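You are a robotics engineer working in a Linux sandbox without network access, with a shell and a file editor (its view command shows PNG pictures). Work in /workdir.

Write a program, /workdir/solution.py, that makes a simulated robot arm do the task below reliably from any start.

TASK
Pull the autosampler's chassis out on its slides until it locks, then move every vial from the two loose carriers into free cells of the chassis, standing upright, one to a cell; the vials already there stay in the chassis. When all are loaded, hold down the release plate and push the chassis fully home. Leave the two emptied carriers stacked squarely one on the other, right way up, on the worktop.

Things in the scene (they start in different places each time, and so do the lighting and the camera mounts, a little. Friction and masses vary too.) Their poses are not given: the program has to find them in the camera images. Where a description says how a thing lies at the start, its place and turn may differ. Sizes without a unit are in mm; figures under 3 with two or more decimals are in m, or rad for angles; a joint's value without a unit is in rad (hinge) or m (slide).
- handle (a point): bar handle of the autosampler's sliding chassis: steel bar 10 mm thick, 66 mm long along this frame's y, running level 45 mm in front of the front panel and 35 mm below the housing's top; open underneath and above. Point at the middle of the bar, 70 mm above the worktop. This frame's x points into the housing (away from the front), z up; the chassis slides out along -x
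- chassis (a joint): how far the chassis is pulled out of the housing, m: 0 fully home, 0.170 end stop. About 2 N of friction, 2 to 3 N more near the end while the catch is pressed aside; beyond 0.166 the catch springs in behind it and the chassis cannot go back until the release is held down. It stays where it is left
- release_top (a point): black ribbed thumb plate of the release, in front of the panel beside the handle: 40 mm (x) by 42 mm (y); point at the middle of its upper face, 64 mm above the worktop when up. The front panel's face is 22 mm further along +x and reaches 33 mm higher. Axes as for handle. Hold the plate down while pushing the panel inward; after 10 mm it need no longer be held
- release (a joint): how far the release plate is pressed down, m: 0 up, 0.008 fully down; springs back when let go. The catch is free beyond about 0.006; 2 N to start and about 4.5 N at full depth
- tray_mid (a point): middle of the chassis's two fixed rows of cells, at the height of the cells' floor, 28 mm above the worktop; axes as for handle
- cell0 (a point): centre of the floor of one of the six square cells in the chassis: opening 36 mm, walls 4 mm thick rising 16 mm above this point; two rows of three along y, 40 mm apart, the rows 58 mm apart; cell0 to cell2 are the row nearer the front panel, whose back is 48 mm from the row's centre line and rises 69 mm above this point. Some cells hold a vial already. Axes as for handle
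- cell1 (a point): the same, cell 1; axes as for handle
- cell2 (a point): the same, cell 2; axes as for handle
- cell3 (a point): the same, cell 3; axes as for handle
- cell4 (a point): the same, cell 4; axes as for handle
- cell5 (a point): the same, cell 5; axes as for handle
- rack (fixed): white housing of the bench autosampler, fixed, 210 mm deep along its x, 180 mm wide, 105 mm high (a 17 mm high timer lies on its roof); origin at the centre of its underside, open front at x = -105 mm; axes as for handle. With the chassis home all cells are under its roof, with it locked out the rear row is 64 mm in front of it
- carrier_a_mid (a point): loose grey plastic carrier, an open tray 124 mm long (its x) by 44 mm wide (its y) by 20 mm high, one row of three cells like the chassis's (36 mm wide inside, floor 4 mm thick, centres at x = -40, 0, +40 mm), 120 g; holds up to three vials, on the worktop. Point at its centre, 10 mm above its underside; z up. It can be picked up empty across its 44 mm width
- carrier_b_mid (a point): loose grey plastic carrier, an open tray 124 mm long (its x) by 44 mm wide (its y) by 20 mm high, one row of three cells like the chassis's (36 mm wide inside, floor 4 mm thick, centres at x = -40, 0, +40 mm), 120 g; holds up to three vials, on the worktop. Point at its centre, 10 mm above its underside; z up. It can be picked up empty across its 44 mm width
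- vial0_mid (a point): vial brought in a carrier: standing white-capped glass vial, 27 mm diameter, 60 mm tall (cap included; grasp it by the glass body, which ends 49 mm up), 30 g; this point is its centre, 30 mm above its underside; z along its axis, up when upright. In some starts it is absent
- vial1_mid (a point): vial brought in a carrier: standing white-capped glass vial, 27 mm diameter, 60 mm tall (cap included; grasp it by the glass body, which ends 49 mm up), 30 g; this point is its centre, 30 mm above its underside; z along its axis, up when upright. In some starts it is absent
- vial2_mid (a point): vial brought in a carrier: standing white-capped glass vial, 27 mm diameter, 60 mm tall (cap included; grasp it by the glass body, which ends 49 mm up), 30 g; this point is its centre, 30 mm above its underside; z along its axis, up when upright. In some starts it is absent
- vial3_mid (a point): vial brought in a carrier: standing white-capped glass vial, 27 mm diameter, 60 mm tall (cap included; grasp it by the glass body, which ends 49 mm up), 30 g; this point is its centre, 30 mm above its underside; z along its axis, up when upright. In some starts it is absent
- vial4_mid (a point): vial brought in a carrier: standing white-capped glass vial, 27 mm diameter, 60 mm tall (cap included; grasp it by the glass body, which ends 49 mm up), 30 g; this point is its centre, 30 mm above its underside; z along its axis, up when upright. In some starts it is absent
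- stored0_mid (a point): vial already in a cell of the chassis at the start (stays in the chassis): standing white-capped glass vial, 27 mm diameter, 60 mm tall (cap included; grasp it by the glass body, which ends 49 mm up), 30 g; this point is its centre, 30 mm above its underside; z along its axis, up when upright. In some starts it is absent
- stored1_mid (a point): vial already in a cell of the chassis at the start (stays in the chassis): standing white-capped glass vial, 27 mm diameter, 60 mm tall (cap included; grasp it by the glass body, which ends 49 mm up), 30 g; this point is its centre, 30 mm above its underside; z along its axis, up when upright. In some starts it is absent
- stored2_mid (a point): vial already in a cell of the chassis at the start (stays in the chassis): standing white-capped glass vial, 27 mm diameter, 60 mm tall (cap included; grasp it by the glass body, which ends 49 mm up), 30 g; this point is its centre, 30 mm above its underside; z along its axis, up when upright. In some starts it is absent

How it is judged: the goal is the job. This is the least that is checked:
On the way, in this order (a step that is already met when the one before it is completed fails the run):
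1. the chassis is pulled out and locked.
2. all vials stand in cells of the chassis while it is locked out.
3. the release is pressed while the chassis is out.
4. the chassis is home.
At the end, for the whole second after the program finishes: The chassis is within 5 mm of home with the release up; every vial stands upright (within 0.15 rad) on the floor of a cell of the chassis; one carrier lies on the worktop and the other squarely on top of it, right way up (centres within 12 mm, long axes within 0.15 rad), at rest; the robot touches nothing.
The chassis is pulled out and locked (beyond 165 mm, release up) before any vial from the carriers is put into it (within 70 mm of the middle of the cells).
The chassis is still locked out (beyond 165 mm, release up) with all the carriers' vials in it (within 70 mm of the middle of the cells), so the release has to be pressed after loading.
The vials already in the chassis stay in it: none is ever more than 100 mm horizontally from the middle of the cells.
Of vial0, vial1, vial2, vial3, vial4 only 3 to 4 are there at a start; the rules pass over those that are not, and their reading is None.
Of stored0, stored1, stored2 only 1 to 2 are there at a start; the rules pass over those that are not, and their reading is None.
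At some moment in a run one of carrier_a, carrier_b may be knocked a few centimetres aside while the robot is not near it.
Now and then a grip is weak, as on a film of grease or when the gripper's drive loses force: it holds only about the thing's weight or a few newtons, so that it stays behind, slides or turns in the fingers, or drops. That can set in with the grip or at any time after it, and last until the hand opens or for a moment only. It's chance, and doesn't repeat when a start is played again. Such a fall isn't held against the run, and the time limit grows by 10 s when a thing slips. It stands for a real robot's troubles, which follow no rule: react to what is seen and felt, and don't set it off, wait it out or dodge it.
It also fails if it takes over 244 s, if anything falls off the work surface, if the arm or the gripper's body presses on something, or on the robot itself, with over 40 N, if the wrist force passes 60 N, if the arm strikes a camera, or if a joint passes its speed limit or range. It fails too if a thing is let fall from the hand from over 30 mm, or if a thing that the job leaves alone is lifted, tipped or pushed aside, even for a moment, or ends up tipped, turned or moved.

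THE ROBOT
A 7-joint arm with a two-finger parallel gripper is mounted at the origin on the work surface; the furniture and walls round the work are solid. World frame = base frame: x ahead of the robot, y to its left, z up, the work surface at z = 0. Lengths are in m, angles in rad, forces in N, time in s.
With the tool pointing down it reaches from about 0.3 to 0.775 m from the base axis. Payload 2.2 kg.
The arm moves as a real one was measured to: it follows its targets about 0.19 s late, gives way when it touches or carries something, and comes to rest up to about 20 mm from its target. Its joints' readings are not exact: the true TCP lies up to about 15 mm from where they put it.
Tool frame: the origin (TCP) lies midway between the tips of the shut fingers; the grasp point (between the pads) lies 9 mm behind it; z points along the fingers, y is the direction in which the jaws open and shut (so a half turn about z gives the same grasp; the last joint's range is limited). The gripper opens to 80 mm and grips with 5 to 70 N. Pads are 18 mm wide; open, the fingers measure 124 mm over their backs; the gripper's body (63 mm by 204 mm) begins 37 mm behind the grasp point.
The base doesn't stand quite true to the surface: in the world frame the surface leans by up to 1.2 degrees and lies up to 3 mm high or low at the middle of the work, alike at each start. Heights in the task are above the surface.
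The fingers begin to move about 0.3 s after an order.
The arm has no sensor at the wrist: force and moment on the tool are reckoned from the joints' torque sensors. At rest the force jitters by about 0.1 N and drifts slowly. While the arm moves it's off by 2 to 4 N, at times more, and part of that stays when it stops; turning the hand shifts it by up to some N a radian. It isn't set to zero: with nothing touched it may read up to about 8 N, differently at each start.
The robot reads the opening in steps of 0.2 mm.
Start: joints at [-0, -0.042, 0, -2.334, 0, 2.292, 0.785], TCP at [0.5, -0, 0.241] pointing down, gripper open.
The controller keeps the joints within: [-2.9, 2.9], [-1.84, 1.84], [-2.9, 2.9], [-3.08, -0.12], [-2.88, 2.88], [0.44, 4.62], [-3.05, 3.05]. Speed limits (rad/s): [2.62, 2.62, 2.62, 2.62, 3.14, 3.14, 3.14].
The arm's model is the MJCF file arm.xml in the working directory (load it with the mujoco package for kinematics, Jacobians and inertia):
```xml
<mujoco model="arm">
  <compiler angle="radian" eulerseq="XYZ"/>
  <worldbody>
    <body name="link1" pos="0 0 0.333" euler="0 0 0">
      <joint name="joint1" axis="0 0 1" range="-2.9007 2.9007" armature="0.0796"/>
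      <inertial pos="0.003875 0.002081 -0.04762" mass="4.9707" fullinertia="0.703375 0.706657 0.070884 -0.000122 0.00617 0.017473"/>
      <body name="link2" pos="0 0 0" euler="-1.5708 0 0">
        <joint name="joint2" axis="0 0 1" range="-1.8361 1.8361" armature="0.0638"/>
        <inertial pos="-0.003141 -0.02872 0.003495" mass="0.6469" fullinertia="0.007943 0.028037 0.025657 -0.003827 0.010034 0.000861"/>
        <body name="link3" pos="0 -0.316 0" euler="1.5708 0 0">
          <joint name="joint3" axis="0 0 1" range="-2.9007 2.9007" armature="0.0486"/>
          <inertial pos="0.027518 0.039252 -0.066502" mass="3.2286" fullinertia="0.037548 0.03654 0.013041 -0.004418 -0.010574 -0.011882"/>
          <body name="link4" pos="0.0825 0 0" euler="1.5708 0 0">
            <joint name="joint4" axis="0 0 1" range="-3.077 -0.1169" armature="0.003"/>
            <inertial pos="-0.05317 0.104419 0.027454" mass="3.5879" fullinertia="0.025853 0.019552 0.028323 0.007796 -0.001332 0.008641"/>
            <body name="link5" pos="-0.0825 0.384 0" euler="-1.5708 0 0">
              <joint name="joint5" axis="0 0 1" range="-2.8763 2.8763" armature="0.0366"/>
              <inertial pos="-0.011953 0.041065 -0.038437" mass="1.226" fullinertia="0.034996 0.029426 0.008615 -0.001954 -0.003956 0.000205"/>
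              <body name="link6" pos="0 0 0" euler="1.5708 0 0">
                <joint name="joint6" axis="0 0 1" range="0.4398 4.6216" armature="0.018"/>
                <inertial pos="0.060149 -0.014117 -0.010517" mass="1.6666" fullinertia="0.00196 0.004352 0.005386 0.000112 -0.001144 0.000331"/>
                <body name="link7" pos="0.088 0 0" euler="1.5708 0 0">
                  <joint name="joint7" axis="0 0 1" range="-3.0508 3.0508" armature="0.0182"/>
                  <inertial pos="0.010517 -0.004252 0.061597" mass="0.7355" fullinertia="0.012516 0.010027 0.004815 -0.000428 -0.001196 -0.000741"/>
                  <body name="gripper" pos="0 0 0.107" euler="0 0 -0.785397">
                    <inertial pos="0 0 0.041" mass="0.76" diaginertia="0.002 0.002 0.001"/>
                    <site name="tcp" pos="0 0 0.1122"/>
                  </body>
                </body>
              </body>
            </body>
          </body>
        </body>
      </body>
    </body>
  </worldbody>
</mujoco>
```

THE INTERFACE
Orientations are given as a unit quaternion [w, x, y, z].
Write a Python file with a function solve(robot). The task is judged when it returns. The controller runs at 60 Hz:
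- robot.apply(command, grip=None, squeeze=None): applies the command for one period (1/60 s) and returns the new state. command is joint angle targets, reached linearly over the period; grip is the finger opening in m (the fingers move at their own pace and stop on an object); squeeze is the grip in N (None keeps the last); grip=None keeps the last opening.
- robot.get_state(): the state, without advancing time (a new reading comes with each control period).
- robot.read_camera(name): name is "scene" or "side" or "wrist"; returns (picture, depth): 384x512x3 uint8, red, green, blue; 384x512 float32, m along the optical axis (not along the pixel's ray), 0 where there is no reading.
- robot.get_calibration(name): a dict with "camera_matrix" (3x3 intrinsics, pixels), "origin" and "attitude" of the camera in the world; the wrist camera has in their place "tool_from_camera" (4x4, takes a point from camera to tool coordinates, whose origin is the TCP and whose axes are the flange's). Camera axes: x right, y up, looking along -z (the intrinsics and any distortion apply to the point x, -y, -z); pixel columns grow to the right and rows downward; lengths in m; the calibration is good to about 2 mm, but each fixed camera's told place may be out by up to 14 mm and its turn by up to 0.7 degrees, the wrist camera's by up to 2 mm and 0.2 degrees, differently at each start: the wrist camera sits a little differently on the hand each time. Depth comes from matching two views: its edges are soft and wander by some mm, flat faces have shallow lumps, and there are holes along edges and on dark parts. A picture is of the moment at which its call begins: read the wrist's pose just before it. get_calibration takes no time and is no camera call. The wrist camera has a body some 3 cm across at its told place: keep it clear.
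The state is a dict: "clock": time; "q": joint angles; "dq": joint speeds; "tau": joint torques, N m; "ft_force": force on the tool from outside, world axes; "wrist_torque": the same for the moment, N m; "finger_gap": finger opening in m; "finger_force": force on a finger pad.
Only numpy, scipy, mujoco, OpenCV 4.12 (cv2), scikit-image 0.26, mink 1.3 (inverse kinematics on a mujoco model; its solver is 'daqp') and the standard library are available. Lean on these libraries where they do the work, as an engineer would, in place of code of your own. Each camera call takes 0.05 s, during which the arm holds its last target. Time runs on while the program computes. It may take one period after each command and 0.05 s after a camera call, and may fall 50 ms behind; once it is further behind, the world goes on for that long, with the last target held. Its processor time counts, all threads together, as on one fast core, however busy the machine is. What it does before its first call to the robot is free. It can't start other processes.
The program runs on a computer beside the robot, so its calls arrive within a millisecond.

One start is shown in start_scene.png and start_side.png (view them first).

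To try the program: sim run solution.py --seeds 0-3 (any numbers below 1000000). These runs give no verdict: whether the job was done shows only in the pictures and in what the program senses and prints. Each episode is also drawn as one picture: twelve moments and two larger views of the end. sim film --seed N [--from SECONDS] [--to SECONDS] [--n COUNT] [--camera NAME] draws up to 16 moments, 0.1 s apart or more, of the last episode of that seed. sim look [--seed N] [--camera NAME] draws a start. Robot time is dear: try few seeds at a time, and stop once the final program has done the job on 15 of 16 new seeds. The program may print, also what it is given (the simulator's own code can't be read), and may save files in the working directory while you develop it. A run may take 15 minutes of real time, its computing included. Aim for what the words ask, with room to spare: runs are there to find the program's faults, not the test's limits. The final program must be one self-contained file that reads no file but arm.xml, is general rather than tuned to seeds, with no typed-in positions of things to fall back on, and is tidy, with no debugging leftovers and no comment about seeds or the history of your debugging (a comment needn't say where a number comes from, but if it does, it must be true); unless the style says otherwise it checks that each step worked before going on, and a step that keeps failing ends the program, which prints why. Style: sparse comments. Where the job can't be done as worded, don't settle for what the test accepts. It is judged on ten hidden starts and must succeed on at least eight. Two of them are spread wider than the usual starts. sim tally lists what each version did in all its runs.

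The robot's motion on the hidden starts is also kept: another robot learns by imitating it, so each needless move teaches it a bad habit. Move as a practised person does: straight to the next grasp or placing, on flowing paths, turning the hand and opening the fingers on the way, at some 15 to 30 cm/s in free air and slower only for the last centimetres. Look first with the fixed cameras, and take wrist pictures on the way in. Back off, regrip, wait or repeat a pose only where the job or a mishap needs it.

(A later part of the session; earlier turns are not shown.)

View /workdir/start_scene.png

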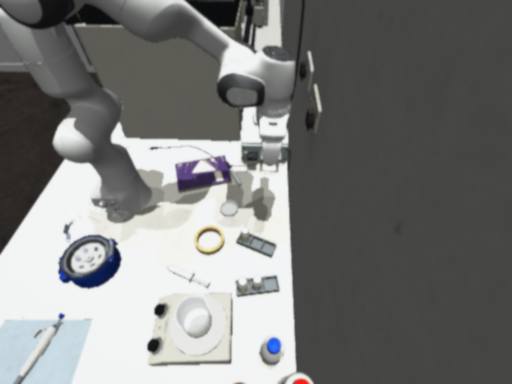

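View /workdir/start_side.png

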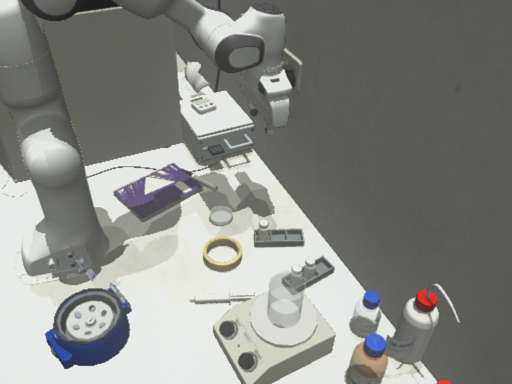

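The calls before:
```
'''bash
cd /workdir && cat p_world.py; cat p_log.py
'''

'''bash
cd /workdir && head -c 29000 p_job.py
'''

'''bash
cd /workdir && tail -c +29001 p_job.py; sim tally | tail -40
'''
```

```text

DBG=[]
@dataclass
class View:
    """A wrist picture: points in the frame of the worktop as it shows there, and in the tool frame."""
    worktop: np.ndarray
    points: np.ndarray
    in_tool: np.ndarray
    tool: np.ndarray

    def local(self, T):
        return flat(np.linalg.inv(self.worktop) @ T)


class Bench:
    """What is known of the scene. Poses are in the frame of the arm's own joint readings."""

    def __init__(self, arm):
        self.arm = arm
        self.calibration = {name: arm.robot.get_calibration(name) for name in ("scene", "side", "wrist")}
        self.mount = self.calibration["wrist"]["tool_from_camera"].copy()
        self.cameras = {}
        self.stored = set()
        self.out = 0.0
        self.upper = self.carried = None
        self.in_sight = [True, True]
        self.survey()

    @property
    def housing(self):
        return self.chassis @ planar(self.out, 0, 0)

    def slide(self, out):
        self.chassis, self.out = self.housing @ planar(-out, 0, 0), out

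    def fixed_cloud(self, name):
        (colour, depth), _, _ = self.arm.photograph(name)
        points, keep = unproject(depth, self.calibration[name]["camera_matrix"], 1, 0.03)
        return points, colour[keep]

    def is_grey(self, points, colours):
        c = colours.astype(np.float32).T
        high, low = np.maximum.reduce(c), np.minimum.reduce(c)
        return (high < 0.78 * np.median(high[np.abs(points[:, 2]) < 0.003])) & (high - low < 0.25 * high + 5)

    def survey(self):
        """Find everything, and tie the fixed cameras to the wrist camera through what all of them see."""
        shots = {name: self.fixed_cloud(name) for name in ("scene", "side")}
        (_, depth), tool, gap = self.arm.photograph("wrist")
        p = out_of(self.mount, unproject(depth, self.calibration["wrist"]["camera_matrix"], 1, 0.03)[0])
        error = mount_error(p, min(gap, 0.08))
        self.mount[:3, 3] -= error
        p = out_of(tool, thin(p[p[:, 2] > 0.01], 50000) - error)
        self.frame = self.worktop = level(p, np.eye(4), (0.02, 0.01, 0.005, 0.003, 0.003))
        near = into(self.frame, p)

        clouds, grey = [], []
        for name, (p, colours) in shots.items():
            told = self.calibration[name]
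            T = frame(told["origin"], Rotation.from_quat(told["attitude"], scalar_first=True).as_matrix())
            x, y, z = out_of(T, p).T
            keep = (np.hypot(x, y) > 0.25) & (np.hypot(x, y) < 0.9) & (x > 0.15) & (z > -0.05) & (z < 0.45)
            p = p[keep]
            surface = level(slab(out_of(T, p), -0.05, 0.05), np.eye(4), (0.03, 0.012, 0.006, 0.004, 0.003))
            T = np.linalg.inv(surface) @ T
            self.cameras[name] = frame(-register(near, out_of(T, p))) @ T
            clouds.append(out_of(self.cameras[name], p))
            grey.append(self.is_grey(clouds[-1], colours[keep]))
        points, grey = np.vstack(clouds), np.concatenate(grey)

        rack, score = find_rack(points)
        if score < 0.5:
            raise Failure("the autosampler is not to be seen")
        closer, agreeing = fit(SHUT, near, rack, 0.008)
        rack = closer if agreeing > 400 else rack
        self.chassis = self.frame @ flat(rack)
        rest = ~SHUT.covers(into(rack, points), 0.015)
        carriers = find_carriers(points[rest], grey[rest])
        if carriers[1][1] < 0.35:
            raise Failure("the two carriers are not to be seen")
        self.carriers = [self.frame @ T for T, _ in carriers]
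        on_carrier = np.any([CARRIER.covers(into(T, points), 0.022) for T, _ in carriers], axis=0)
        self.vials = [self.frame @ frame(base) for base in find_caps(points[on_carrier])]
        self.note_vials(View(self.frame, near, None, tool))

        raised = points[:, 2] > 0.008
        clutter = voxels(points[raised & ~on_carrier & (rest | (points[:, 2] > 0.113))], 0.008, 2)
        normal, offset = find_wall(clutter)
        from_hand = hand_shape(gap).distance(into(tool, out_of(self.frame, clutter)))
        clutter = clutter[((clutter[:, 2] < 0.19) | (clutter @ normal > offset - 0.05)) & (from_hand > 0.035)]
        self.wall = self.frame[:3, :3] @ normal, out_of(self.frame, normal * offset)
        self.fixtures = cKDTree(clutter)
        clutter = clutter[clutter @ normal < offset - 0.015]
        self.clutter = out_of(self.frame, clutter[clutter[:, 2] < 0.19])
        self.wall_fittings = out_of(self.frame, clutter[clutter[:, 2] >= 0.19])

    def rescan(self):
        """Look over the carriers and the loose vials again with the fixed cameras."""
        shots = {name: self.fixed_cloud(name)[0] for name in self.cameras}
        points = np.vstack([out_of(self.cameras[name], p) for name, p in shots.items()])
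        points = points[(points[:, 2] < 0.076) & (points[:, 0] > 0.2) & (np.abs(points[:, 1]) < 0.5)]
        self.bare, points = slab(points, -0.01, 0.003), slab(points, 0.006, 0.076)
        world = out_of(self.frame, points)
        p = into(self.chassis, world)
        keep = ~HOUSING.covers(into(self.housing, world), 0.015) & ~(CHASSIS.covers(p, 0.012) & (p[:, 0] > 0.035))
        keep &= ~(FRONT.covers(p, 0.012) & (p[:, 2] > 0.03))
        keep &= (world - self.wall[1]) @ self.wall[0] < -0.02
        keep &= hand_shape(self.arm.gap).distance(into(self.arm.tool(), world)) > 0.004
        points = points[keep]
        self.movable = points[self.fixtures.query(points, distance_upper_bound=0.009)[0] > 0.009]

        known = [flat(np.linalg.inv(self.frame) @ T) for T in self.carriers]
        lying = [i for i in (0, 1) if i != self.carried and self.upper is None]
        points = self.movable
        if self.carried is not None:
            points = points[~CARRIER.covers(into(known[self.carried], points), 0.004)]
        for i, (T, score) in zip(lying, track_carriers(points, self.bare, [known[i] for i in lying]) if lying else []):
            moved = norm((T - known[i])[:2, 3]) > 0.017 or abs(wrap(heading(T) - heading(known[i]), np.pi)) > 0.17
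            self.in_sight[i] = score > 0.55
            if self.in_sight[i] and moved:
                self.carriers[i] = self.frame @ T
        found = [self.frame @ frame(base) for base in find_caps(self.movable)]
        self.vials = [next((v for v in self.vials if norm((v - T)[:2, 3]) < 0.011), T) for T in found]

    def glance(self, held=None):
        """Take a wrist picture; held is (shape distance, tool-frame pose) of what the hand carries."""
        (_, depth), tool, gap = self.arm.photograph("wrist")
        in_tool = out_of(self.mount, unproject(depth, self.calibration["wrist"]["camera_matrix"], 2, 0.035)[0])
        own = in_tool[:, 2] < 0.006
        own[own] = hand_shape(gap).distance(in_tool[own]) < 0.005
        if held:
            own |= held[0](into(held[1], in_tool)) < 0.005
        world = out_of(tool, in_tool[~own])
        self.worktop = level(world, self.worktop, (0.007, 0.003, 0.002))
        return View(self.worktop, into(self.worktop, world), in_tool, tool)

    def note_vials(self, view):
        """Update the loose vials that the view shows; returns them."""
        points = slab(view.points, 0.02, 0.08)
        p = into(view.local(self.chassis), points)
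        points = points[(CHASSIS.distance(p) > 0.006) & ~(CHASSIS.covers(p, 0.005) & (p[:, 0] > PANEL_X))]
        seen = [view.worktop @ frame(base) for base in standing_vials(points, 0.0, 0.004)]
        self.vials = seen + [v for v in self.vials if all(norm((v - s)[:2, 3]) > 0.021 for s in seen)]
        return seen

    def note_front(self, view):
        T = view.local(self.chassis)
        layers = [(slab(view.points, 0.07, 0.078), FRONT, (0.07, 0.08), 1, 0.3),
                  (slab(view.points, 0.094, 0.0995), FRONT, (0.09, 0.1), 0.5, 0.3)]
        place, _ = match(layers, out_of(T, (0.024, 0.025, 0)), 0.024, heading(T) + np.arange(-4, 5) * 0.04, 0.003, 0.01)
        T, agreeing = fit(SHUT if self.out < 0.003 else FRONT, slab(view.points, 0.03, 0.11), planar(*place))
        if agreeing < 200:
            return False
        self.chassis = view.worktop @ T
        return True

    def note_chassis(self, view):
        """Update the open chassis's pose and the vials in its cells."""
        before = np.linalg.inv(view.worktop) @ self.chassis
        p = slab(into(before, view.points), 0.018, 0.11)
        p = p[OPEN.covers(p, 0.008)]
        level_parts = (p[:, 2] < 0.032) | (p[:, 2] > 0.101)
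        walls = without_vials(thin(p[~level_parts], 3000), CELLS)
        sample = np.vstack([thin(p[level_parts], 300), thin(walls, 700)])
        T, agreeing = fit(OPEN if self.out == TRAVEL else CHASSIS, sample, np.eye(4), 0.007, tilt=True)
        if agreeing < 0.5 * min(len(sample), 500) or agreeing < 100:
            return False
        self.chassis = self.worktop = self.chassis @ T
        p = into(T, p[(p[:, 0] > 0.07) & (p[:, 0] < 0.19)])
        for i, cell in enumerate(CELLS):
            inside = p[norm(p[:, :2] - cell[:2]) < 0.009, 2] - cell[2]
            if np.sum(inside > 0.03) > 15:
                self.stored.add(i)
            elif np.sum(np.abs(inside) < 0.004) > 15:
                self.stored.discard(i)
        return True

    def stands_in(self, view, cell):
        """Whether the view shows a vial upright on the floor of the cell."""
        p = into(self.chassis @ frame(CELLS[cell]), out_of(view.worktop, view.points))
        p = slab(p[norm(p[:, :2]) < 0.021], 0.02, 0.09)
        if len(p) < 40:
            return False
        T, misfit = fit_vial(p, np.eye(4))
        cap = into(T, p)
        cap = cap[(norm(cap[:, :2]) < CAP_RADIUS - 0.001) & (np.abs(cap[:, 2] - VIAL_HEIGHT) < 0.002)]
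        DBG[:]=[*(T[:3,3]*1000).round(1),np.arccos(T[2,2]),misfit*1000,len(cap)]
        return misfit < 0.0015 and len(cap) >= 4 and T[2, 2] > np.cos(0.15) and abs(T[2, 3]) < 0.005

    def is_at_rest(self, vial):
        """Whether a vial of that pose stands as it should, in the chassis or outside it."""
        T = np.linalg.inv(self.chassis) @ vial
        return T[2, 2] > np.cos(0.15) and (norm(CELLS - T[:3, 3]).min() < 0.009 or T[2, 3] < 0.01)

    def odd_spots(self):
        """Where the last rescan shows something on the worktop that is neither carrier nor standing vial."""
        p = out_of(self.frame, slab(self.movable, 0.012, 0.06))
        p = p[norm(p[:, :2]) > 0.29]
        for T in self.carriers:
            p = p[CARRIER_BLOCK.distance(into(T, p)) > 0.01]
        for T in self.vials:
            p = p[norm(p[:, :2] - T[:2, 3]) > 0.028]
        spots = []
        while len(p) and len(spots) < 2:
            crowd = cKDTree(p).query_ball_point(p, 0.018, return_length=True)
            if crowd.max() < 70:
                break
            spots.append(p[crowd.argmax()])
            p = p[norm(p - spots[-1]) > 0.06]
        return spots

    def unexplained(self, view):
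        """The view's raised points that belong to nothing known."""
        p = out_of(view.worktop, slab(view.points, 0.006, 0.13))
        p = p[(self.fixtures.query(into(self.frame, p))[0] > 0.007) & (OPEN.distance(into(self.chassis, p)) > 0.004)]
        for T in self.carriers:
            p = p[CARRIER.distance(into(T, p)) > 0.004]
        standing = list(self.vials)
        for cell in CELLS:
            T = self.chassis @ frame(cell)
            near = p[vial_distance(into(T, p)) < 0.007]
            if len(near) > 20:
                T, misfit = fit_vial(near, T)
                if misfit < 0.0015 and self.is_at_rest(T):
                    standing.append(T)
        for T in standing:
            p = p[vial_distance(into(T, p)) > 0.005]
        return p

    def free_spots(self):
        """Frames on bare worktop within easy reach, with room round them for a vial."""
        centre, pixel = np.array([0.45, 0.0]), 0.005
        image = cv2.morphologyEx(raster(self.bare, centre, 0.45, pixel), cv2.MORPH_CLOSE, np.ones((3, 3)))
        depth = cv2.distanceTransform(np.uint8(image), cv2.DIST_L2, 3) * pixel
        xy = (np.argwhere(depth[::4, ::4] > 0.024)[:, ::-1] * 4 - len(image) // 2) * pixel + centre
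        return [self.frame @ frame((x, y, 0)) for x, y in xy if 0.37 < np.hypot(x, y) < 0.62]

    def ajar(self, view):
        """How far the nearly shut chassis's panel stands out from home, or None if the view doesn't tell."""
        p = into(view.local(self.chassis), view.points)
        p = p[SHUT.covers(p, -0.005)]
        roof, panel = slab(p, 0.1015, 0.109), slab(p, 0.094, 0.0995)
        if min(len(roof), len(panel)) < 40:
            return None
        return np.percentile(roof[:, 0], 1) - np.median(panel[:, 0]) - 0.005

    def note_carrier(self, view, i, reach=0.016, base=0.0, around=None):
        """Update a carrier whose underside is at the height base; False if it doesn't show."""
        T = view.local(self.carriers[i] if around is None else around)
        points = slab(view.points, base + 0.006, base + 0.026) - (0, 0, base)
        points = points[CARRIER.covers(into(T, points), reach + 0.03)]
        other = view.local(self.carriers[1 - i])
        if base == 0 and self.upper is None:
            points = points[~CARRIER.covers(into(other, points), -0.003)]
        layers = [(slab(points, 0.0155, 0.024), CARRIER, (0.015, 0.025), 1, 0.8)]
        swing = 2 if reach < 0.02 else 10
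        place, score = match(layers, T[:2, 3], reach, heading(T) + np.arange(-swing, swing + 1) * 0.07, 0.002, 0.008)
        T, agreeing = fit(CARRIER, points, planar(*place), 0.005)
        p = into(T, points)
        p = p[CARRIER.covers(p, 0.007)]
        glimpsed = reach < 0.02 and score > 0.08 and np.sum(np.abs(CARRIER.distance(p)) < 0.002) > 0.8 * len(p)
        DBG[:]=[score,agreeing,np.mean(np.abs(CARRIER.distance(p)) < 0.002) if len(p) else 0]
        if agreeing < 80 or not (score > 0.3 or glimpsed):
            return False
        self.carriers[i] = view.worktop @ T @ frame((0, 0, base))
        return True

    def note_stack(self, view, top):
        """The top carrier's pose in the lower one's frame, or None if none lies on top."""
        lower = self.carriers[1 - top]
        self.upper = top if self.note_carrier(view, top, 0.035, CARRIER_HEIGHT, lower) else None
        if self.upper is None:
            return None
        below = slab(view.points, 0.004, 0.0215)
        below = below[~CARRIER.covers(into(view.local(self.carriers[top]), below), -0.003)]
        T, agreeing = fit(CARRIER, below, view.local(lower), 0.014)
        if agreeing > 60:
            self.carriers[1 - top] = view.worktop @ flat(T)
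        return np.linalg.inv(self.carriers[1 - top]) @ self.carriers[top]

    def obstacles(self, skip=()):
        """Points on everything but the things in skip."""
        parts = [self.clutter, out_of(self.chassis, CHASSIS_TOPS), out_of(self.housing, HOUSING_TOPS)]
        parts += [out_of(self.chassis, CELLS[i] + VIAL_RINGS) for i in self.stored]
        for things, outline in ((self.vials, VIAL_RINGS), (self.carriers, CARRIER_TOPS)):
            parts += [out_of(T, outline) for T in things if not any(T is s for s in skip)]
        return np.vstack(parts)

    def wall_room(self, pose):
        """Room between the hand and the wall or its fittings, beyond a margin for their uncertain place."""
        T = hand_frame(pose)
        to_wall = -((out_of(T, HAND_CORNERS) - self.wall[1]) @ self.wall[0]).max()
        return min(to_wall, OPEN_HAND.distance(into(T, self.wall_fittings)).min(initial=1.0)) - 0.012

    def room(self, pose, hand, obstacles):
        T = hand_frame(pose)
        near = obstacles[(norm(obstacles[:, :2] - pose[:2]) < 0.15 + 0.3 * norm(pose[3:5]))
                         & (obstacles[:, 2] > pose[2] - 0.03 - 0.06 * norm(pose[3:5]))]
        over_worktop = into(self.worktop, out_of(T, hand.corners()))[:, 2].min()
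        return min(hand.distance(into(T, near)).min(initial=1.0), self.wall_room(pose), over_worktop + 0.003)


import pickle as _pk, time as _time, os as _os, functools as _ft
np.set_printoptions(precision=4,suppress=True,linewidth=170)
_ARM=[];_F={}
class _Out:
    def __init__(s,k):s.k=k
    def append(s,x):
        if s.k=='ev':
            _F['ev'].write(x+'\n');_F['ev'].flush()
            if '!!!' in x:print(x)
        elif _F['run'].tell()<62e6:_pk.dump((s.k,x),_F['run'])
        _F['run'].flush()
_LOG,_PICS,_EV=_Out('log'),_Out('pic'),_Out('ev')
_step=Arm.step
def _s(self,*a,**k):
    _ARM[:]=[self];_step(self,*a,**k);_LOG.append((self.state,self.trail[-1],self.trim.copy(),self.opening))
Arm.step=_s
_ph=Arm.photograph
def _p(self,name):
    o=_ph(self,name);_PICS.append((name,self.state['clock'],((o[0][0][::2,::2].copy(),(o[0][1]*20000).clip(0,65535).astype(np.uint16)),o[1],o[2])) if name=='wrist' or 1 else None);return o
Arm.photograph=_p
def _w(cls,name,show=lambda s,a,r:''):
    f=getattr(cls,name,None)
    if f is None:return
    def g(self,*a,**k):
        t=_time.process_time();c=_ARM[0].state['clock'] if _ARM else 0
        r=f(self,*a,**k);_EV.append('%6.2f %-14s %4.0fms %s'%(c,name,1000*(_time.process_time()-t),show(self,a,r)));return r
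    setattr(cls,name,g)
_mm=lambda v:str((np.array(v)*1000).round(1).tolist())
_T=lambda T:_mm(T[:3,3])+' %.3f'%heading(T)
_sum=lambda s,a,r:'carriers '+' '.join(map(_T,s.carriers))+' vials '+' '.join(_mm(v[:2,3]) for v in s.vials)
_w(Bench,'survey',lambda s,a,r:_sum(s,a,r)+' rack '+_T(s.chassis)+' wall '+_mm(s.wall[1])+str(s.wall[0]));_w(Bench,'rescan',_sum);_w(Bench,'glance')
_w(Bench,'note_vials',lambda s,a,r:' '.join(_mm(v[:3,3]) for v in r))
_w(Bench,'note_shut_rack',lambda s,a,r:str(r)+_T(s.chassis));_w(Bench,'note_front',lambda s,a,r:str(r)+_T(s.chassis))
_w(Bench,'note_chassis',lambda s,a,r:str(r)+_T(s.chassis)+str(s.stored))
_w(Bench,'note_carrier',lambda s,a,r:str(r)+str(a[1])+_T(s.carriers[a[1]])+str(np.round(DBG,2)));_w(Bench,'stands_in',lambda s,a,r:str(r)+str(a[1])+str(np.round(DBG,2)));_w(Bench,'odd_spots',lambda s,a,r:str(r))
_w(Job,'plan_vial_grip',lambda s,a,r:'%.2f %.4f %s'%r)
_w(Job,'glance_holding',lambda s,a,r:_mm(s.held[:3,3])+str(s.held[:3,2]))
_w(Job,'close',lambda s,a,r:'%s gap %.4f f %.1f lag %s'%(r,s.arm.gap,s.arm.state['finger_force'],_mm(s.arm.lag())))
_w(Job,'plan_stack');_w(Job,'recover')
_solve=solve
def solve(robot):
    cal={n:robot.get_calibration(n) for n in ['wrist','side','scene']}
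    tag='%06d'%(int(abs(cal['side']['origin'][0])*1e9)%1000000);print('tag',tag)
    _F['run']=open('data/run_%s.pkl'%tag,'wb');_F['ev']=open('data/ev_%s.txt'%tag,'w');_Out('cal').append(cal)
    _solve(robot)
```

```text

# ---------------------------------------------------------------- the job

TRIES = 5
GRIP_HEIGHT = 0.043
EMPTY_HEIGHT = 0.123
CARRY_HEIGHT = 0.116 + GRIP_HEIGHT
CLEAR_OF_HANDLE, WELL_CLEAR = 0.047, 0.072
VIAL_OPENING, VIAL_WIDTH = 0.04, 0.0265
VIAL_HAND = hand_shape(VIAL_OPENING, VIAL_WIDTH)
MOST_TILT_TO_STOW, MOST_TILT_TO_STAND, MOST_LEAN = 0.3, 0.95, 0.72


def grip_frame(point, yaw, roll=0.0, pitch=0.0):
    """Tool frame, in a thing's frame, that grips it from above at the point."""
    R = turn("z", yaw) @ turn("x", roll) @ turn("y", pitch) @ DOWN
    return frame(point + PAD * R[:, 2], R)


def shifted(pose, offset):
    return pose + np.r_[offset, 0, 0, 0, 0]


def tilt_in_hand(held):
    return np.arctan2(held[0, 2], -held[2, 2])


@dataclass
class StackPlan:
    top: int
    grip: np.ndarray
    width: float
    pick: np.ndarray
    yaw: float

    @property
    def opening(self):
        return self.width + 0.016


class Job:
    def __init__(self, robot):
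        self.arm = Arm(robot)
        self.bench = Bench(self.arm)
        self.clear_at = 0.0
        self.held = None
        self.to_load, self.counted = len(self.bench.vials), 1
        self.plan = self.hard_to_grip = None

    def attempt(self, step, purpose):
        for _ in range(TRIES):
            try:
                return step()
            except Mishap as mishap:
                print(f"{self.arm.state['clock']:.1f} s, trying to {purpose}: {mishap}")
                self.recover()
        raise Failure(f"could not {purpose} in {TRIES} tries")

    def repeat(self, step, purpose):
        """Attempt a step until it reports that nothing is left to do."""
        for _ in range(3 * TRIES):
            if not self.attempt(step, purpose):
                return
        raise Failure(f"trying to {purpose} never comes to an end")

    def recover(self):
        """Rise clear, keeping whatever is still well held, and see afresh how things stand."""
        arm = self.arm
        arm.brake()
        try:
            if self.held is None or arm.least_gap < 0:
                self.let_go(arm.opening or min(arm.gap + 0.012, 0.08))
            self.lift(CARRY_HEIGHT, 0.05)
            arm.run(arm.finish)
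        except Mishap as mishap:
            print(f"while backing off: {mishap}")
        self.bench.rescan()

    # Strokes. A lift, a travel and a descent overlap as far as the things nearby allow.

    def above(self, pose, rise):
        return shifted(pose, self.bench.worktop[:3, 2] * rise)

    def height(self, pose):
        return into(self.bench.worktop, pose[:3])[2]

    def at_height(self, pose, height):
        return self.above(pose, height - self.height(pose))

    def lift(self, height, clear):
        """Start straight up to a height; sideways motion may begin once it has risen by clear."""
        arm = self.arm
        rise = height - self.height(arm.goal)
        if rise > 0.002:
            span = 0.35 + rise / 0.24
            self.clear_at = arm.move(self.above(arm.goal, rise), span) - span * (1 - when(clear / rise))

    def travel(self, goal):
        """Start for the goal, bowing away from the wall if the hand would swing near it."""
        arm, bench = self.arm, self.bench
        span = arm.duration(goal - arm.goal)
        wanted = min(0.015, bench.wall_room(arm.goal), bench.wall_room(goal)) - 0.002
        for bow in np.arange(6) * 0.015:
            bow = shifted(np.zeros(7), -bench.wall[0] * bow)
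            path = (arm.goal + s * (goal - arm.goal) + 4 * s * (1 - s) * bow for s in np.linspace(0.15, 0.85, 8))
            if all(bench.wall_room(pose) > wanted for pose in path):
                break
        return arm.move(goal, span, self.clear_at - 0.11 * span, bow), span

    def approach(self, goal, look, hover, entry, opening=None, late_look=None, slant=False, look_from=0.0):
        """Sweep to the hover height and on down towards the goal; returns the time of arrival.

        The looks give a better goal from a picture on the way in, the first at least look_from short
        of the goal. The hand is over the goal (or, with slant, in line with it along the fingers)
        by the time it is down to the entry height.
        """
        arm = self.arm

        def over(pose):
            back = -hand_frame(pose)[:3, 2] if slant else self.bench.worktop[:3, 2]
            return shifted(pose, back * (hover - self.height(pose)))

        way = norm(goal[:2] - arm.goal[:2]) + 1e-6
        end, span = self.travel(over(goal))
        if opening is not None:
            arm.run(self.clear_at - 0.2)
            arm.opening = opening
        arm.run(end - max(0.33, span * when(look_from / way)))
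        goal = look()
        end = max(end, arm.move(over(goal), arm.duration(over(goal) - arm.goal) + 0.05))
        drop = max(hover - self.height(goal), 0.01)
        span = 0.55 + drop / 0.16
        end = arm.move(goal, span, end - 0.1 - span * when((hover - entry) / drop))
        if late_look:
            arm.run(end - span * when(0.05 / drop))
            goal = late_look()
            end = max(end, arm.move(goal, 0.3 + norm(goal[:3] - arm.goal[:3]) / 0.04))
        return end

    def close(self, arrival, width, squeeze, meanwhile=lambda: None):
        """Shut the fingers as the hand arrives, on something about that wide."""
        arm = self.arm
        arm.run(arrival - 0.22)
        arm.opening, arm.squeeze = 0.0, squeeze
        earliest = arm.now + 0.35
        arm.run(arm.finish)
        meanwhile()
        arm.run(earliest)
        arm.run(earliest + 0.5, lambda: abs(arm.gap - width) < 0.002 and arm.state["finger_force"] > 0.7 * squeeze)
        if abs(arm.gap - width) > 0.003:
            raise Mishap(f"the fingers shut to {arm.gap * 1000:.0f} mm, not {width * 1000:.0f} mm")

    def let_go(self, opening, meanwhile=lambda: None):
        arm = self.arm
        arm.opening, arm.least_gap = opening, -1.0
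        self.held = self.bench.carried = None
        deadline = arm.now + 1.0
        arm.run(arm.finish + DT)
        meanwhile()
        arm.run(deadline, lambda: arm.gap > opening - 0.004)

    def choose(self, options, hand, obstacles, wanted=0.006):
        """The (cost, room, pose) that is cheapest once lack of room is counted, of (cost, pose) options."""
        best = (np.inf, -1.0, None)
        for cost, pose in sorted(((cost + 2 * pose[6], pose) for cost, pose in options), key=lambda o: o[0]):
            if cost >= best[0]:
                break
            room = self.bench.room(pose, hand, obstacles)
            cost += 400 * max(0.0, wanted - room)
            if cost < best[0] and (pose[6] == 0 or self.arm.can_reach(self.above(pose, 0.025))):
                best = (cost, room, pose)
        return best

    def square(self, point, roll=0.0, pitch=0.0):
        """Hand pose at a point of the chassis, jaws along its slides, camera away from the wall."""
        return hand_pose(self.bench.chassis @ grip_frame(point, np.pi / 2, roll, pitch), np.pi)

    # The chassis

    def slide_aside(self):
        """Slide a carrier away, by a vial in it, if its vials stand where the handle will come to."""
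        arm, bench = self.arm, self.bench
        out = bench.housing @ planar(-TRAVEL, 0, 0)
        places = [into(out, v[:3, 3]) for v in bench.vials]
        blocking = [i for i, (x, y, _) in enumerate(places) if x > -CLEAR_OF_HANDLE and -0.1 < y < 0.15]
        if not blocking:
            return False
        # The vial nearest the middle of those in the way draws the carrier along straightest.
        middle = np.mean([places[i] for i in blocking], axis=0)
        self.grip_vial(bench.vials[min(blocking, key=lambda i: norm(places[i] - middle) - 0.3 * places[i][0])])
        self.held = None
        way = max(into(out, arm.goal[:3])[0] + WELL_CLEAR, 0.0)
        goal = shifted(self.above(arm.goal, 0.002), -out[:3, 0] * way)
        arm.run(arm.move(goal, 0.5 + way / 0.09) - 0.2)
        self.let_go(VIAL_OPENING, bench.rescan)
        self.lift(EMPTY_HEIGHT, 0.03)
        bench.vials = [v for v in bench.vials if norm(v[:2, 3] - goal[:2]) > 0.021]
        bench.vials.append(frame(self.above(goal, -0.002 - GRIP_HEIGHT)[:3], bench.worktop[:3, :3]))
        return True

    def pull_out(self):
        arm, bench = self.arm, self.bench

        def grip():
            options = [(20 * y + 5 * pitch, self.square(BAR + (0, y, 0.002), -0.14, pitch))
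                       for y in (0, 0.012) for pitch in (0, 0.06, 0.12)]
            return self.choose(options, hand_shape(0.028), np.zeros((0, 3)))[2]

        def look():
            if not bench.note_front(bench.glance()):
                raise Mishap("the handle does not show")
            return grip()

        self.close(self.approach(grip(), look, 0.14, 0.11, 0.028, slant=True), 0.01, 30.0)
        outward, start, left = -bench.chassis[:3, 0], arm.pose(), TRAVEL - bench.out
        arm.push = 3.0 * outward
        end = arm.move(shifted(arm.goal, outward * left), 0.6 + left / 0.15)
        end = arm.move(shifted(arm.goal, outward * 0.013), 0.6, end - 0.35)
        arm.run(end - 0.05, lambda: norm(arm.lag()) > 0.018)
        pulled, strain = (arm.pose() - start)[:3] @ outward, arm.lag() @ outward
        arm.halt()
        if abs(pulled - left) > 0.006 or strain < 0.007 or abs(arm.gap - 0.01) > 0.003:
            bench.slide(min(bench.out + pulled, TRAVEL))
            raise Mishap("the chassis did not come to its end stop")
        bench.slide(TRAVEL)
        self.let_go(0.023, bench.rescan)
        self.lift(EMPTY_HEIGHT + 0.01, 0.02)

    def push_home(self):
        """Press the plate with the shut fingers, leaning clear of the roof, and slide it all home."""
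        arm, bench = self.arm, self.bench
        press = lambda: self.square(PLATE + (0, 0, 0.001), -0.22)

        def look():
            view = bench.glance()
            if not (bench.note_chassis(view) if bench.out == TRAVEL else bench.note_front(view)):
                raise Mishap("the release plate does not show")
            return press()

        arrival = self.approach(press(), look, EMPTY_HEIGHT + 0.005, 0.114, 0.0, slant=True)
        inward, up = bench.chassis[:3, 0], bench.chassis[:3, 2]
        arm.run(arrival - 0.35)
        arm.push = -3.0 * up
        arm.run(arrival - 0.05)
        start, way = arm.pose(), bench.out + 0.018
        end = arm.move(shifted(arm.goal, inward * way), 0.6 + way / 0.15)
        blocked = lambda: arm.lag() @ inward > 0.016
        arm.run(end - 0.05, lambda: blocked() or (arm.pose() - start)[:3] @ inward > 0.025)
        arm.push = 3.0 * inward
        arm.move(self.above(arm.goal, 0.017), 0.6)
        arm.run(end - 0.05, blocked)
        left = bench.out + 0.011 - (arm.pose() - start)[:3] @ inward
        arm.halt()
        bench.slide(TRAVEL if left > TRAVEL - 0.01 else max(left, 0.0))
        arm.move(shifted(arm.goal, -inward * 0.015), 0.45)
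        self.lift(EMPTY_HEIGHT, 0.01)
        arm.run(arm.now + 0.3)
        ajar = bench.ajar(bench.glance())
        if ajar is None or ajar > 0.003:
            raise Mishap("the chassis is not home")
        bench.slide(0.0)

    # Vials

    def plan_vial_grip(self, vial, near_yaw):
        bench = self.bench
        along = heading(bench.chassis) + np.pi / 2
        options = []
        for offset, roll in itertools.product(np.arange(-10, 9) * 0.15, (0.0, 0.1, 0.19)):
            T = grip_frame((0, 0, GRIP_HEIGHT), along + offset - heading(vial), -roll)
            pose = hand_pose(vial @ T, np.pi)
            options.append((0.5 * abs(offset) + abs(pose[5] - near_yaw) + 6 * roll, pose))
        return self.choose(options, VIAL_HAND, bench.obstacles([vial]))

    def grip_vial(self, vial):
        arm, bench = self.arm, self.bench

        def look():
            nonlocal vial
            seen = bench.note_vials(bench.glance())
            if not seen:
                raise Mishap("no vial shows where one was expected")
            vial = min(seen, key=lambda v: norm((v - vial)[:2, 3]))
            _, room, pose = self.plan_vial_grip(vial, arm.goal[5])
            if room < -0.003:
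                raise Mishap("there is no room for the hand round the vial")
            return pose

        def late_look():
            nonlocal vial
            view = bench.glance()
            bench.note_carrier(view, int(np.argmin([norm((T - vial)[:2, 3]) for T in bench.carriers])))
            for v in bench.note_vials(view):
                if norm((v - vial)[:2, 3]) < 0.008:
                    offset, vial = (v - vial)[:3, 3], v
                    return shifted(arm.goal, offset)
            return arm.goal

        _, _, goal = self.plan_vial_grip(vial, heading(bench.chassis) + np.pi / 2)
        self.close(self.approach(goal, look, EMPTY_HEIGHT, 0.088, VIAL_OPENING, late_look), VIAL_WIDTH, 25.0)
        bench.vials = [v for v in bench.vials if v is not vial]
        self.held, arm.least_gap = frame((0, 0, GRIP_HEIGHT - PAD), turn("y", np.pi)), 0.018

    def standing(self, spot, yaw):
        """Hand pose that stands the held vial just over the origin of the frame spot."""
        tilt = tilt_in_hand(self.held)
        left = np.clip(tilt, -0.1, 0.1)
        R = spot[:3, :3] @ turn("z", yaw - heading(spot)) @ DOWN @ turn("y", tilt - left)
        foot = out_of(spot, (0, 0, 0.008 + VIAL_RADIUS * abs(left)))
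        return hand_pose(frame(foot - R @ out_of(self.held, (0, 0, 0.006)), R), yaw)

    def into_cell(self, i):
        bench = self.bench
        pose = self.standing(bench.chassis @ frame(CELLS[i]), heading(bench.chassis) + np.pi / 2)
        over_roof = VIAL_HAND.distance(into(hand_frame(pose), out_of(bench.housing, ROOF_EDGE))).min()
        return self.above(pose, np.clip(0.003 - over_roof, 0.0, 0.012))

    def best_cell(self, keep=None):
        free = [i for i in range(len(CELLS)) if i not in self.bench.stored]
        if not free:
            raise Failure("the chassis has no free cell")
        return keep if keep in free else free[0]

    def glance_holding(self):
        """A wrist picture, which also tells how the vial now sits in the fingers."""
        view = self.bench.glance((vial_distance, self.held))
        found = vial_in_hand(view.in_tool, self.held)
        if found is not None:
            self.held = found
        return view

    def stow_vial(self):
        """Carry the gripped vial to a free cell and stand it there."""
        arm, bench = self.arm, self.bench
        cell = self.best_cell()

        def look(first=True):
            nonlocal cell
            if not bench.note_chassis(self.glance_holding()) and first:
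                raise Mishap("the chassis's cells do not show")
            if abs(tilt_in_hand(self.held)) > MOST_TILT_TO_STOW:
                raise Mishap("the vial has turned in the fingers")
            if first:
                cell, self.counted = self.best_cell(cell), len(bench.stored)
            return self.into_cell(cell)

        self.lift(CARRY_HEIGHT, 0.064)
        arrival = self.approach(self.into_cell(cell), look, CARRY_HEIGHT, 0.094 + GRIP_HEIGHT, None, lambda: look(False))
        arm.run(arrival - 0.08)
        if norm(arm.lag()) > 0.005:
            arm.halt()
            raise Mishap("the vial does not go into the cell")
        self.let_go(0.036, bench.rescan)
        self.lift(EMPTY_HEIGHT + 0.005, 0.03)
        if not bench.stands_in(bench.glance(), cell):
            raise Mishap("the vial is not seen standing in its cell")
        bench.stored.add(cell)
        self.counted, self.to_load = len(bench.stored), self.to_load - 1

    def load_next(self):
        """Bring one vial nearer to its cell; False if all are in."""
        bench = self.bench
        if self.held is None:
            missing = len(bench.vials) < self.to_load
            if missing and not (bench.vials and bench.odd_spots()):
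                self.grip_fallen()
            elif bench.vials:
                self.grip_vial(min(bench.vials, key=lambda v: norm(v[:2, 3] - self.arm.goal[:2])))
            else:
                return False
        if self.held is not None:
            if abs(tilt_in_hand(self.held)) > MOST_TILT_TO_STOW:
                self.set_down()
            else:
                self.stow_vial()
        return True

    # A fallen vial is gripped with the hand leaning towards its cap and stood up by leaning the
    # other way. Where there is no room to lean, it is first laid on a clear patch of worktop.

    def find_fallen(self):
        """Look from above where a missing vial may be; its pose and the view, or None if it needs no help."""
        arm, bench = self.arm, self.bench
        tray = out_of(bench.chassis, CELLS.mean(0))
        for spot in bench.odd_spots() + [tray] + [T[:3, 3] for T in bench.carriers]:
            spot = spot * max(1.0, 0.36 / norm(spot[:2]))
            pose = self.at_height(np.r_[spot + (0.015, 0, 0), 0, 0, 2.9, 0], 0.2)
            pose[5] += min(0.0, last_joint(pose) + 2.8)
            arm.run(self.travel(shifted(pose, bench.wall[0] * min(0.0, bench.wall_room(pose))))[0])
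            view = bench.glance()
            bench.note_vials(view)
            bench.note_chassis(view)
            for i in (0, 1):
                bench.note_carrier(view, i)
            for vial in fallen_vials(bench.unexplained(view), (view.tool @ bench.mount)[:3, 3]):
                if not bench.is_at_rest(vial):
                    columns = {i: into(vial, out_of(bench.chassis, CELLS[i] + CELL_COLUMN)) for i in bench.stored}
                    bench.stored = {i for i, p in columns.items() if vial_distance(p).min() > 0.004}
                    return vial, view
            if len(bench.vials) >= self.to_load:
                return None
            if len(bench.stored) > self.counted and norm(spot - tray) < 0.001:
                self.counted, self.to_load = len(bench.stored), self.to_load - 1
                return None
        raise Mishap("a vial is nowhere to be seen")

    def fallen_grips(self, vial):
        """(cost, pose) of grips on a vial that may lie any way; those that let it be stood up come cheapest."""
        up = self.bench.worktop[:3, 2]
        slope = np.arccos(np.clip(vial[:3, 2] @ up, -1, 1))
        towards = np.arctan2(vial[1, 2], vial[0, 2])
        # A vial that the jaws meet a little askew comes square as they shut; a steep one may be met any way.
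        askew = np.arange(-4, 5) * 0.35 if np.sin(slope) < 0.5 else (0.0, -0.3, 0.3)
        leans = {min(slope, lean) for lean in (MOST_LEAN, 0.63, 0.3, 0.0)}
        for off, lean, side, h in itertools.product(askew, leans, (-1, 1), (0.039, 0.028, 0.017)):
            T = frame(out_of(vial, (0, 0, h)) + 0.002 * up * np.sin(slope), self.bench.worktop[:3, :3])
            T = T @ grip_frame(np.zeros(3), towards + off - heading(T) + (side < 0) * np.pi, 0, side * lean)
            tilt = slope - lean
            if tilt > MOST_TILT_TO_STAND or h > 0.035:
                cost = tilt + 3 * (tilt > MOST_TILT_TO_STAND) + 10 * (0.039 - h) + 4 * abs(off) * np.sin(slope)
                for yaw in {round(hand_pose(T, near)[5], 6) for near in (0.5, 2.5)}:
                    yield cost, np.r_[hand_pose(T, yaw)[:6], 0]

    def first_workable(self, options, obstacles, hover, least_room):
        """The cheapest pose that has room, there and on the way down, and that the arm can get to."""
        arm, bench = self.arm, self.bench
        for _, pose in sorted(options, key=lambda o: o[0] + 0.2 * abs(o[1][5] - arm.goal[5])):
            clear = all(bench.room(self.above(pose, rise), VIAL_HAND, obstacles) > least_room for rise in (0, 0.03, 0.07))
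            if clear and arm.can_follow([self.at_height(pose, hover), pose]):
                return pose
        return None

    def grip_fallen(self):
        arm, bench = self.arm, self.bench
        found = self.find_fallen()
        if found is None:
            return
        vial, view = found
        around = out_of(view.worktop, voxels(slab(view.points, 0.008, 0.13), 0.004, 3))
        obstacles = np.vstack([bench.obstacles(), around[vial_distance(into(vial, around)) > 0.006]])
        goal = None
        for least_room in (0.002, -0.002):
            if goal is None:
                goal = self.first_workable(self.fallen_grips(vial), obstacles, 0.15, least_room)
        if goal is None:
            raise Mishap("there is no room to grip the fallen vial")
        seen = np.linalg.inv(hand_frame(goal)) @ vial
        along = (np.array((0, 0, -PAD)) - seen[:3, 3]) @ seen[:3, 2]
        held = frame((0, 0, -PAD), turn("y", np.pi - tilt_in_hand(seen))) @ frame((0, 0, -along))

        def look():
            view = bench.glance()
            p = out_of(view.worktop, slab(view.points, 0.006, 0.13))
            p = p[vial_distance(into(vial, p)) < 0.005]
            now, misfit = fit_vial(p, vial) if len(p) > 60 else (vial, 1.0)
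            if misfit > 0.002:
                raise Mishap("the fallen vial has moved")
            return shifted(goal, out_of(now, (0, 0, along)) - out_of(vial, (0, 0, along)))

        self.close(self.approach(goal, look, 0.15, 0.12, VIAL_OPENING), VIAL_WIDTH, 30.0)
        self.held, arm.least_gap = held, 0.018

    def set_down(self):
        """Stand a vial that is held askew on the worktop, or lay it there ready for a leaning grip."""
        arm, bench = self.arm, self.bench
        self.lift(CARRY_HEIGHT, 0.1)
        arm.run(arm.finish - 0.1)
        self.glance_holding()
        stand = abs(tilt_in_hand(self.held)) <= MOST_TILT_TO_STAND + 0.05
        obstacles = bench.obstacles()
        goal = None
        for spot in sorted(bench.free_spots(), key=lambda T: norm(T[:2, 3] - arm.goal[:2])):
            yaws = np.arange(-3, 9) * np.pi / 6
            if stand:
                fits = self.plan_vial_grip(spot, np.pi)[1] > 0.004
                poses = [self.standing(spot, yaw) for yaw in yaws if fits]
            else:
                poses = [pose for yaw in yaws for pose in self.layings(spot, yaw, obstacles)]
            goal = self.first_workable([(0, np.r_[p[:6], 0]) for p in poses], obstacles, CARRY_HEIGHT, 0.003)
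            if goal is not None:
                break
        else:
            raise Failure("there is no room to set the vial down")

        def look():
            bench.glance((vial_distance, self.held))
            return self.at_height(goal, into(spot, goal[:3])[2])

        arm.run(self.approach(goal, look, CARRY_HEIGHT, 0.13, None, look) - 0.08)
        self.let_go(VIAL_OPENING)
        self.lift(CARRY_HEIGHT, 0.07)
        if stand:
            bench.vials.append(spot)
        else:
            arm.run(arm.finish)
            bench.rescan()

    def layings(self, spot, yaw, obstacles):
        """The hand pose, if any, that lays the held vial on the spot so that a leaning grip then has room."""
        tilt = tilt_in_hand(self.held)
        lean = np.clip(tilt - np.sign(tilt) * np.pi / 2, -MOST_LEAN, MOST_LEAN)
        R = spot[:3, :3] @ turn("z", yaw - heading(spot)) @ DOWN @ turn("y", lean)
        up, axis = spot[:3, 2], R @ self.held[:3, 2]
        rise = abs(axis @ up)
        middle = spot[:3, 3] + up * (rise * VIAL_HEIGHT / 2 + np.sqrt(1 - rise ** 2) * VIAL_RADIUS + 0.003)
        tool = frame(middle - R @ out_of(self.held, (0, 0, VIAL_HEIGHT / 2)), R)
        lying = planar(0, 0, np.arctan2(axis[1], axis[0]) - heading(spot), VIAL_RADIUS) @ frame((0, 0, 0), turn("y", np.pi / 2))
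        vial = spot @ lying @ frame((0, 0, -VIAL_HEIGHT / 2))
        if vial_distance(into(vial, obstacles)).min() < 0.006:
            return []
        leaning = [pose for cost, pose in self.fallen_grips(vial) if cost < 1.2]
        if self.first_workable([(0, pose) for pose in leaning], obstacles, 0.15, 0.003) is None:
            return []
        return [hand_pose(tool, yaw)]

    # Carriers

    def plan_stack(self, tops, seen=np.zeros((0, 3))):
        """Choose the carrier to lift and the grip: across its width, or else on one of its walls."""
        bench, here = self.bench, self.arm.goal
        grips = [(30 * abs(y), (0, y, 0.014), np.pi / 2, CARRIER_WIDTH) for y in (0, -0.02, 0.02)]
        grips += [(2.5, (x, 0, 0.017), np.pi / 2, 0.004) for x in (-0.02, 0.02)]
        grips += [(2.0, (0, y, 0.017), 0.0, 0.004) for y in (-0.02, 0.02)]
        best, plan = np.inf, None
        for top in tops:
            beside = seen[~CARRIER.covers(into(bench.carriers[top], seen), 0.008)]
            at_pick = np.vstack([bench.obstacles([bench.carriers[top]]), beside])
            at_stack = bench.obstacles(bench.carriers)
            for (cost, point, yaw, width), half_turn in itertools.product(grips, (0, np.pi)):
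                G, hand = grip_frame(point, yaw + half_turn), hand_shape(width + 0.016, width + 0.006)
                pick = hand_pose(bench.carriers[top] @ G, np.pi / 2)
                cost += 0.9 * abs(pick[5] - here[5]) + 2 * norm(pick[:2] - here[:2]) + 5 * (top == self.hard_to_grip)
                if cost >= best:
                    continue
                cost, room, _ = self.choose([(cost, pick)], hand, at_pick)
                places = [hand_pose(bench.carriers[1 - top] @ planar(0, 0, a, CARRIER_HEIGHT) @ G, np.pi / 2)
                          for a in (0, np.pi)]
                more, room_there, place = self.choose([(0.9 * abs(p[5] - pick[5]), p) for p in places], hand, at_stack)
                if cost + more < best and min(room, room_there) > -0.001:
                    best, plan = cost + more, StackPlan(top, G, width, pick, place[5])
        if plan is None:
            raise Mishap("there is no room to grip a carrier")
        return plan

    def grip_carrier(self):
        arm, bench = self.arm, self.bench
        self.plan = self.plan_stack((0, 1) if bench.upper is None else (bench.upper,))
        top = self.hard_to_grip = self.plan.top
        base = 0.0 if bench.upper is None else CARRIER_HEIGHT

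        def look():
            view = bench.glance()
            if not (bench.note_carrier(view, top, base=base) or bench.note_carrier(view, top, 0.06, base)):
                raise Mishap("the carrier does not show where it was expected")
            if bench.upper is None:
                bench.note_carrier(view, 1 - top)
            seen = out_of(view.worktop, voxels(slab(view.points, base + 0.012, 0.1), 0.004, 3))
            self.plan = self.plan_stack([top], seen)
            arm.opening = self.plan.opening
            return self.plan.pick

        def late_look():
            bench.note_carrier(bench.glance(), top, 0.008, base)
            return hand_pose(bench.carriers[top] @ self.plan.grip, self.plan.pick[5])

        def check_other():
            bench.carried = top
            bench.rescan()

        arrival = self.approach(self.plan.pick, look, 0.11 + base, 0.05 + base, self.plan.opening, late_look)
        print('stack', top, self.plan.grip[:3, 3], self.plan.width, self.plan.pick[5], self.plan.yaw)
        self.close(arrival, self.plan.width, 35.0, check_other)
        self.held, arm.least_gap = np.linalg.inv(self.plan.grip), self.plan.width - 0.002
        self.hard_to_grip = None

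    def stack(self):
        arm, bench = self.arm, self.bench
        if self.held is None:
            self.grip_carrier()
        plan, lower = self.plan, 1 - self.plan.top

        def place():
            T = bench.carriers[lower] @ frame((0, 0, CARRIER_HEIGHT + 0.0015))
            poses = (hand_pose(T @ planar(0, 0, a) @ plan.grip, plan.yaw) for a in (0, np.pi))
            return min(poses, key=lambda pose: abs(pose[5] - plan.yaw))

        def look():
            if bench.upper is None:
                view = bench.glance((CARRIER_BLOCK.distance, self.held))
                if not (bench.note_carrier(view, lower) or bench.in_sight[lower] or bench.note_carrier(view, lower, 0.06)):
                    raise Mishap("the other carrier does not show where it was expected")
            return place()

        self.lift(0.051, 0.024 if bench.upper is None else 0.003)
        arm.run(self.approach(place(), look, 0.051, 0.043, look_from=0.06) - 0.1)
        self.let_go(plan.opening)
        self.lift(0.13, 0.02)
        arm.run(arm.finish - 0.15)
        off = bench.note_stack(bench.glance(), plan.top)
        if off is None:
            raise Mishap("no carrier lies on top of the other")
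        print('stacked', off[:3, 3], wrap(heading(off), np.pi))
        if norm(off[:2, 3]) > 0.007 or abs(wrap(heading(off), np.pi)) > 0.08:
            raise Mishap("the carriers are not square")
        arm.run(arm.finish)


def solve(robot):
    try:
        job = Job(robot)
        job.repeat(job.slide_aside, "slide a carrier out of the chassis's way")
        job.attempt(job.pull_out, "pull the chassis out")
        job.repeat(job.load_next, "load the vials")
        job.attempt(job.push_home, "push the chassis home")
        job.attempt(job.stack, "stack the carriers")
    except Failure as failure:
```

```text
 print("Stopped:", failure)
version 1, cap.py: 1 runs, on seeds 0; peak wrist force 0 N, highest fall 0 mm
version 2, cap.py: 11 runs, on seeds 1-11; peak wrist force 0 N, highest fall 0 mm
version 3, id.py: 1 runs, on seeds 2; peak wrist force 2 N, highest fall 0 mm
version 4, x.py: 1 runs, on seeds 2; peak wrist force 9 N, highest fall 0 mm
version 5, cap.py: 28 runs, on seeds 12-39; peak wrist force 0 N, highest fall 0 mm
version 6, dev.py: 1 runs, on seeds 2; peak wrist force 60 N, highest fall 9 mm
version 7, dev.py: 1 runs, on seeds 2; peak wrist force 12 N, highest fall 9 mm
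version 8, dev.py: 4 runs, on seeds 4,26-27,35; peak wrist force 20 N, highest fall 2 mm
version 9, dev.py: 12 runs, on seeds 27,40-50; peak wrist force 18 N, highest fall 11 mm
version 10, dev.py: 12 runs, on seeds 21,25,27,40-42,49,51-55; peak wrist force 18 N, highest fall 2 mm
version 11, inj.py: 4 runs, on seeds 52-55; peak wrist force 18 N, highest fall 95 mm
version 12, inj.py: 8 runs, on seeds 54,56-62; peak wrist force 18 N, highest fall 739 mm
The program as it stands hasn't run.
```

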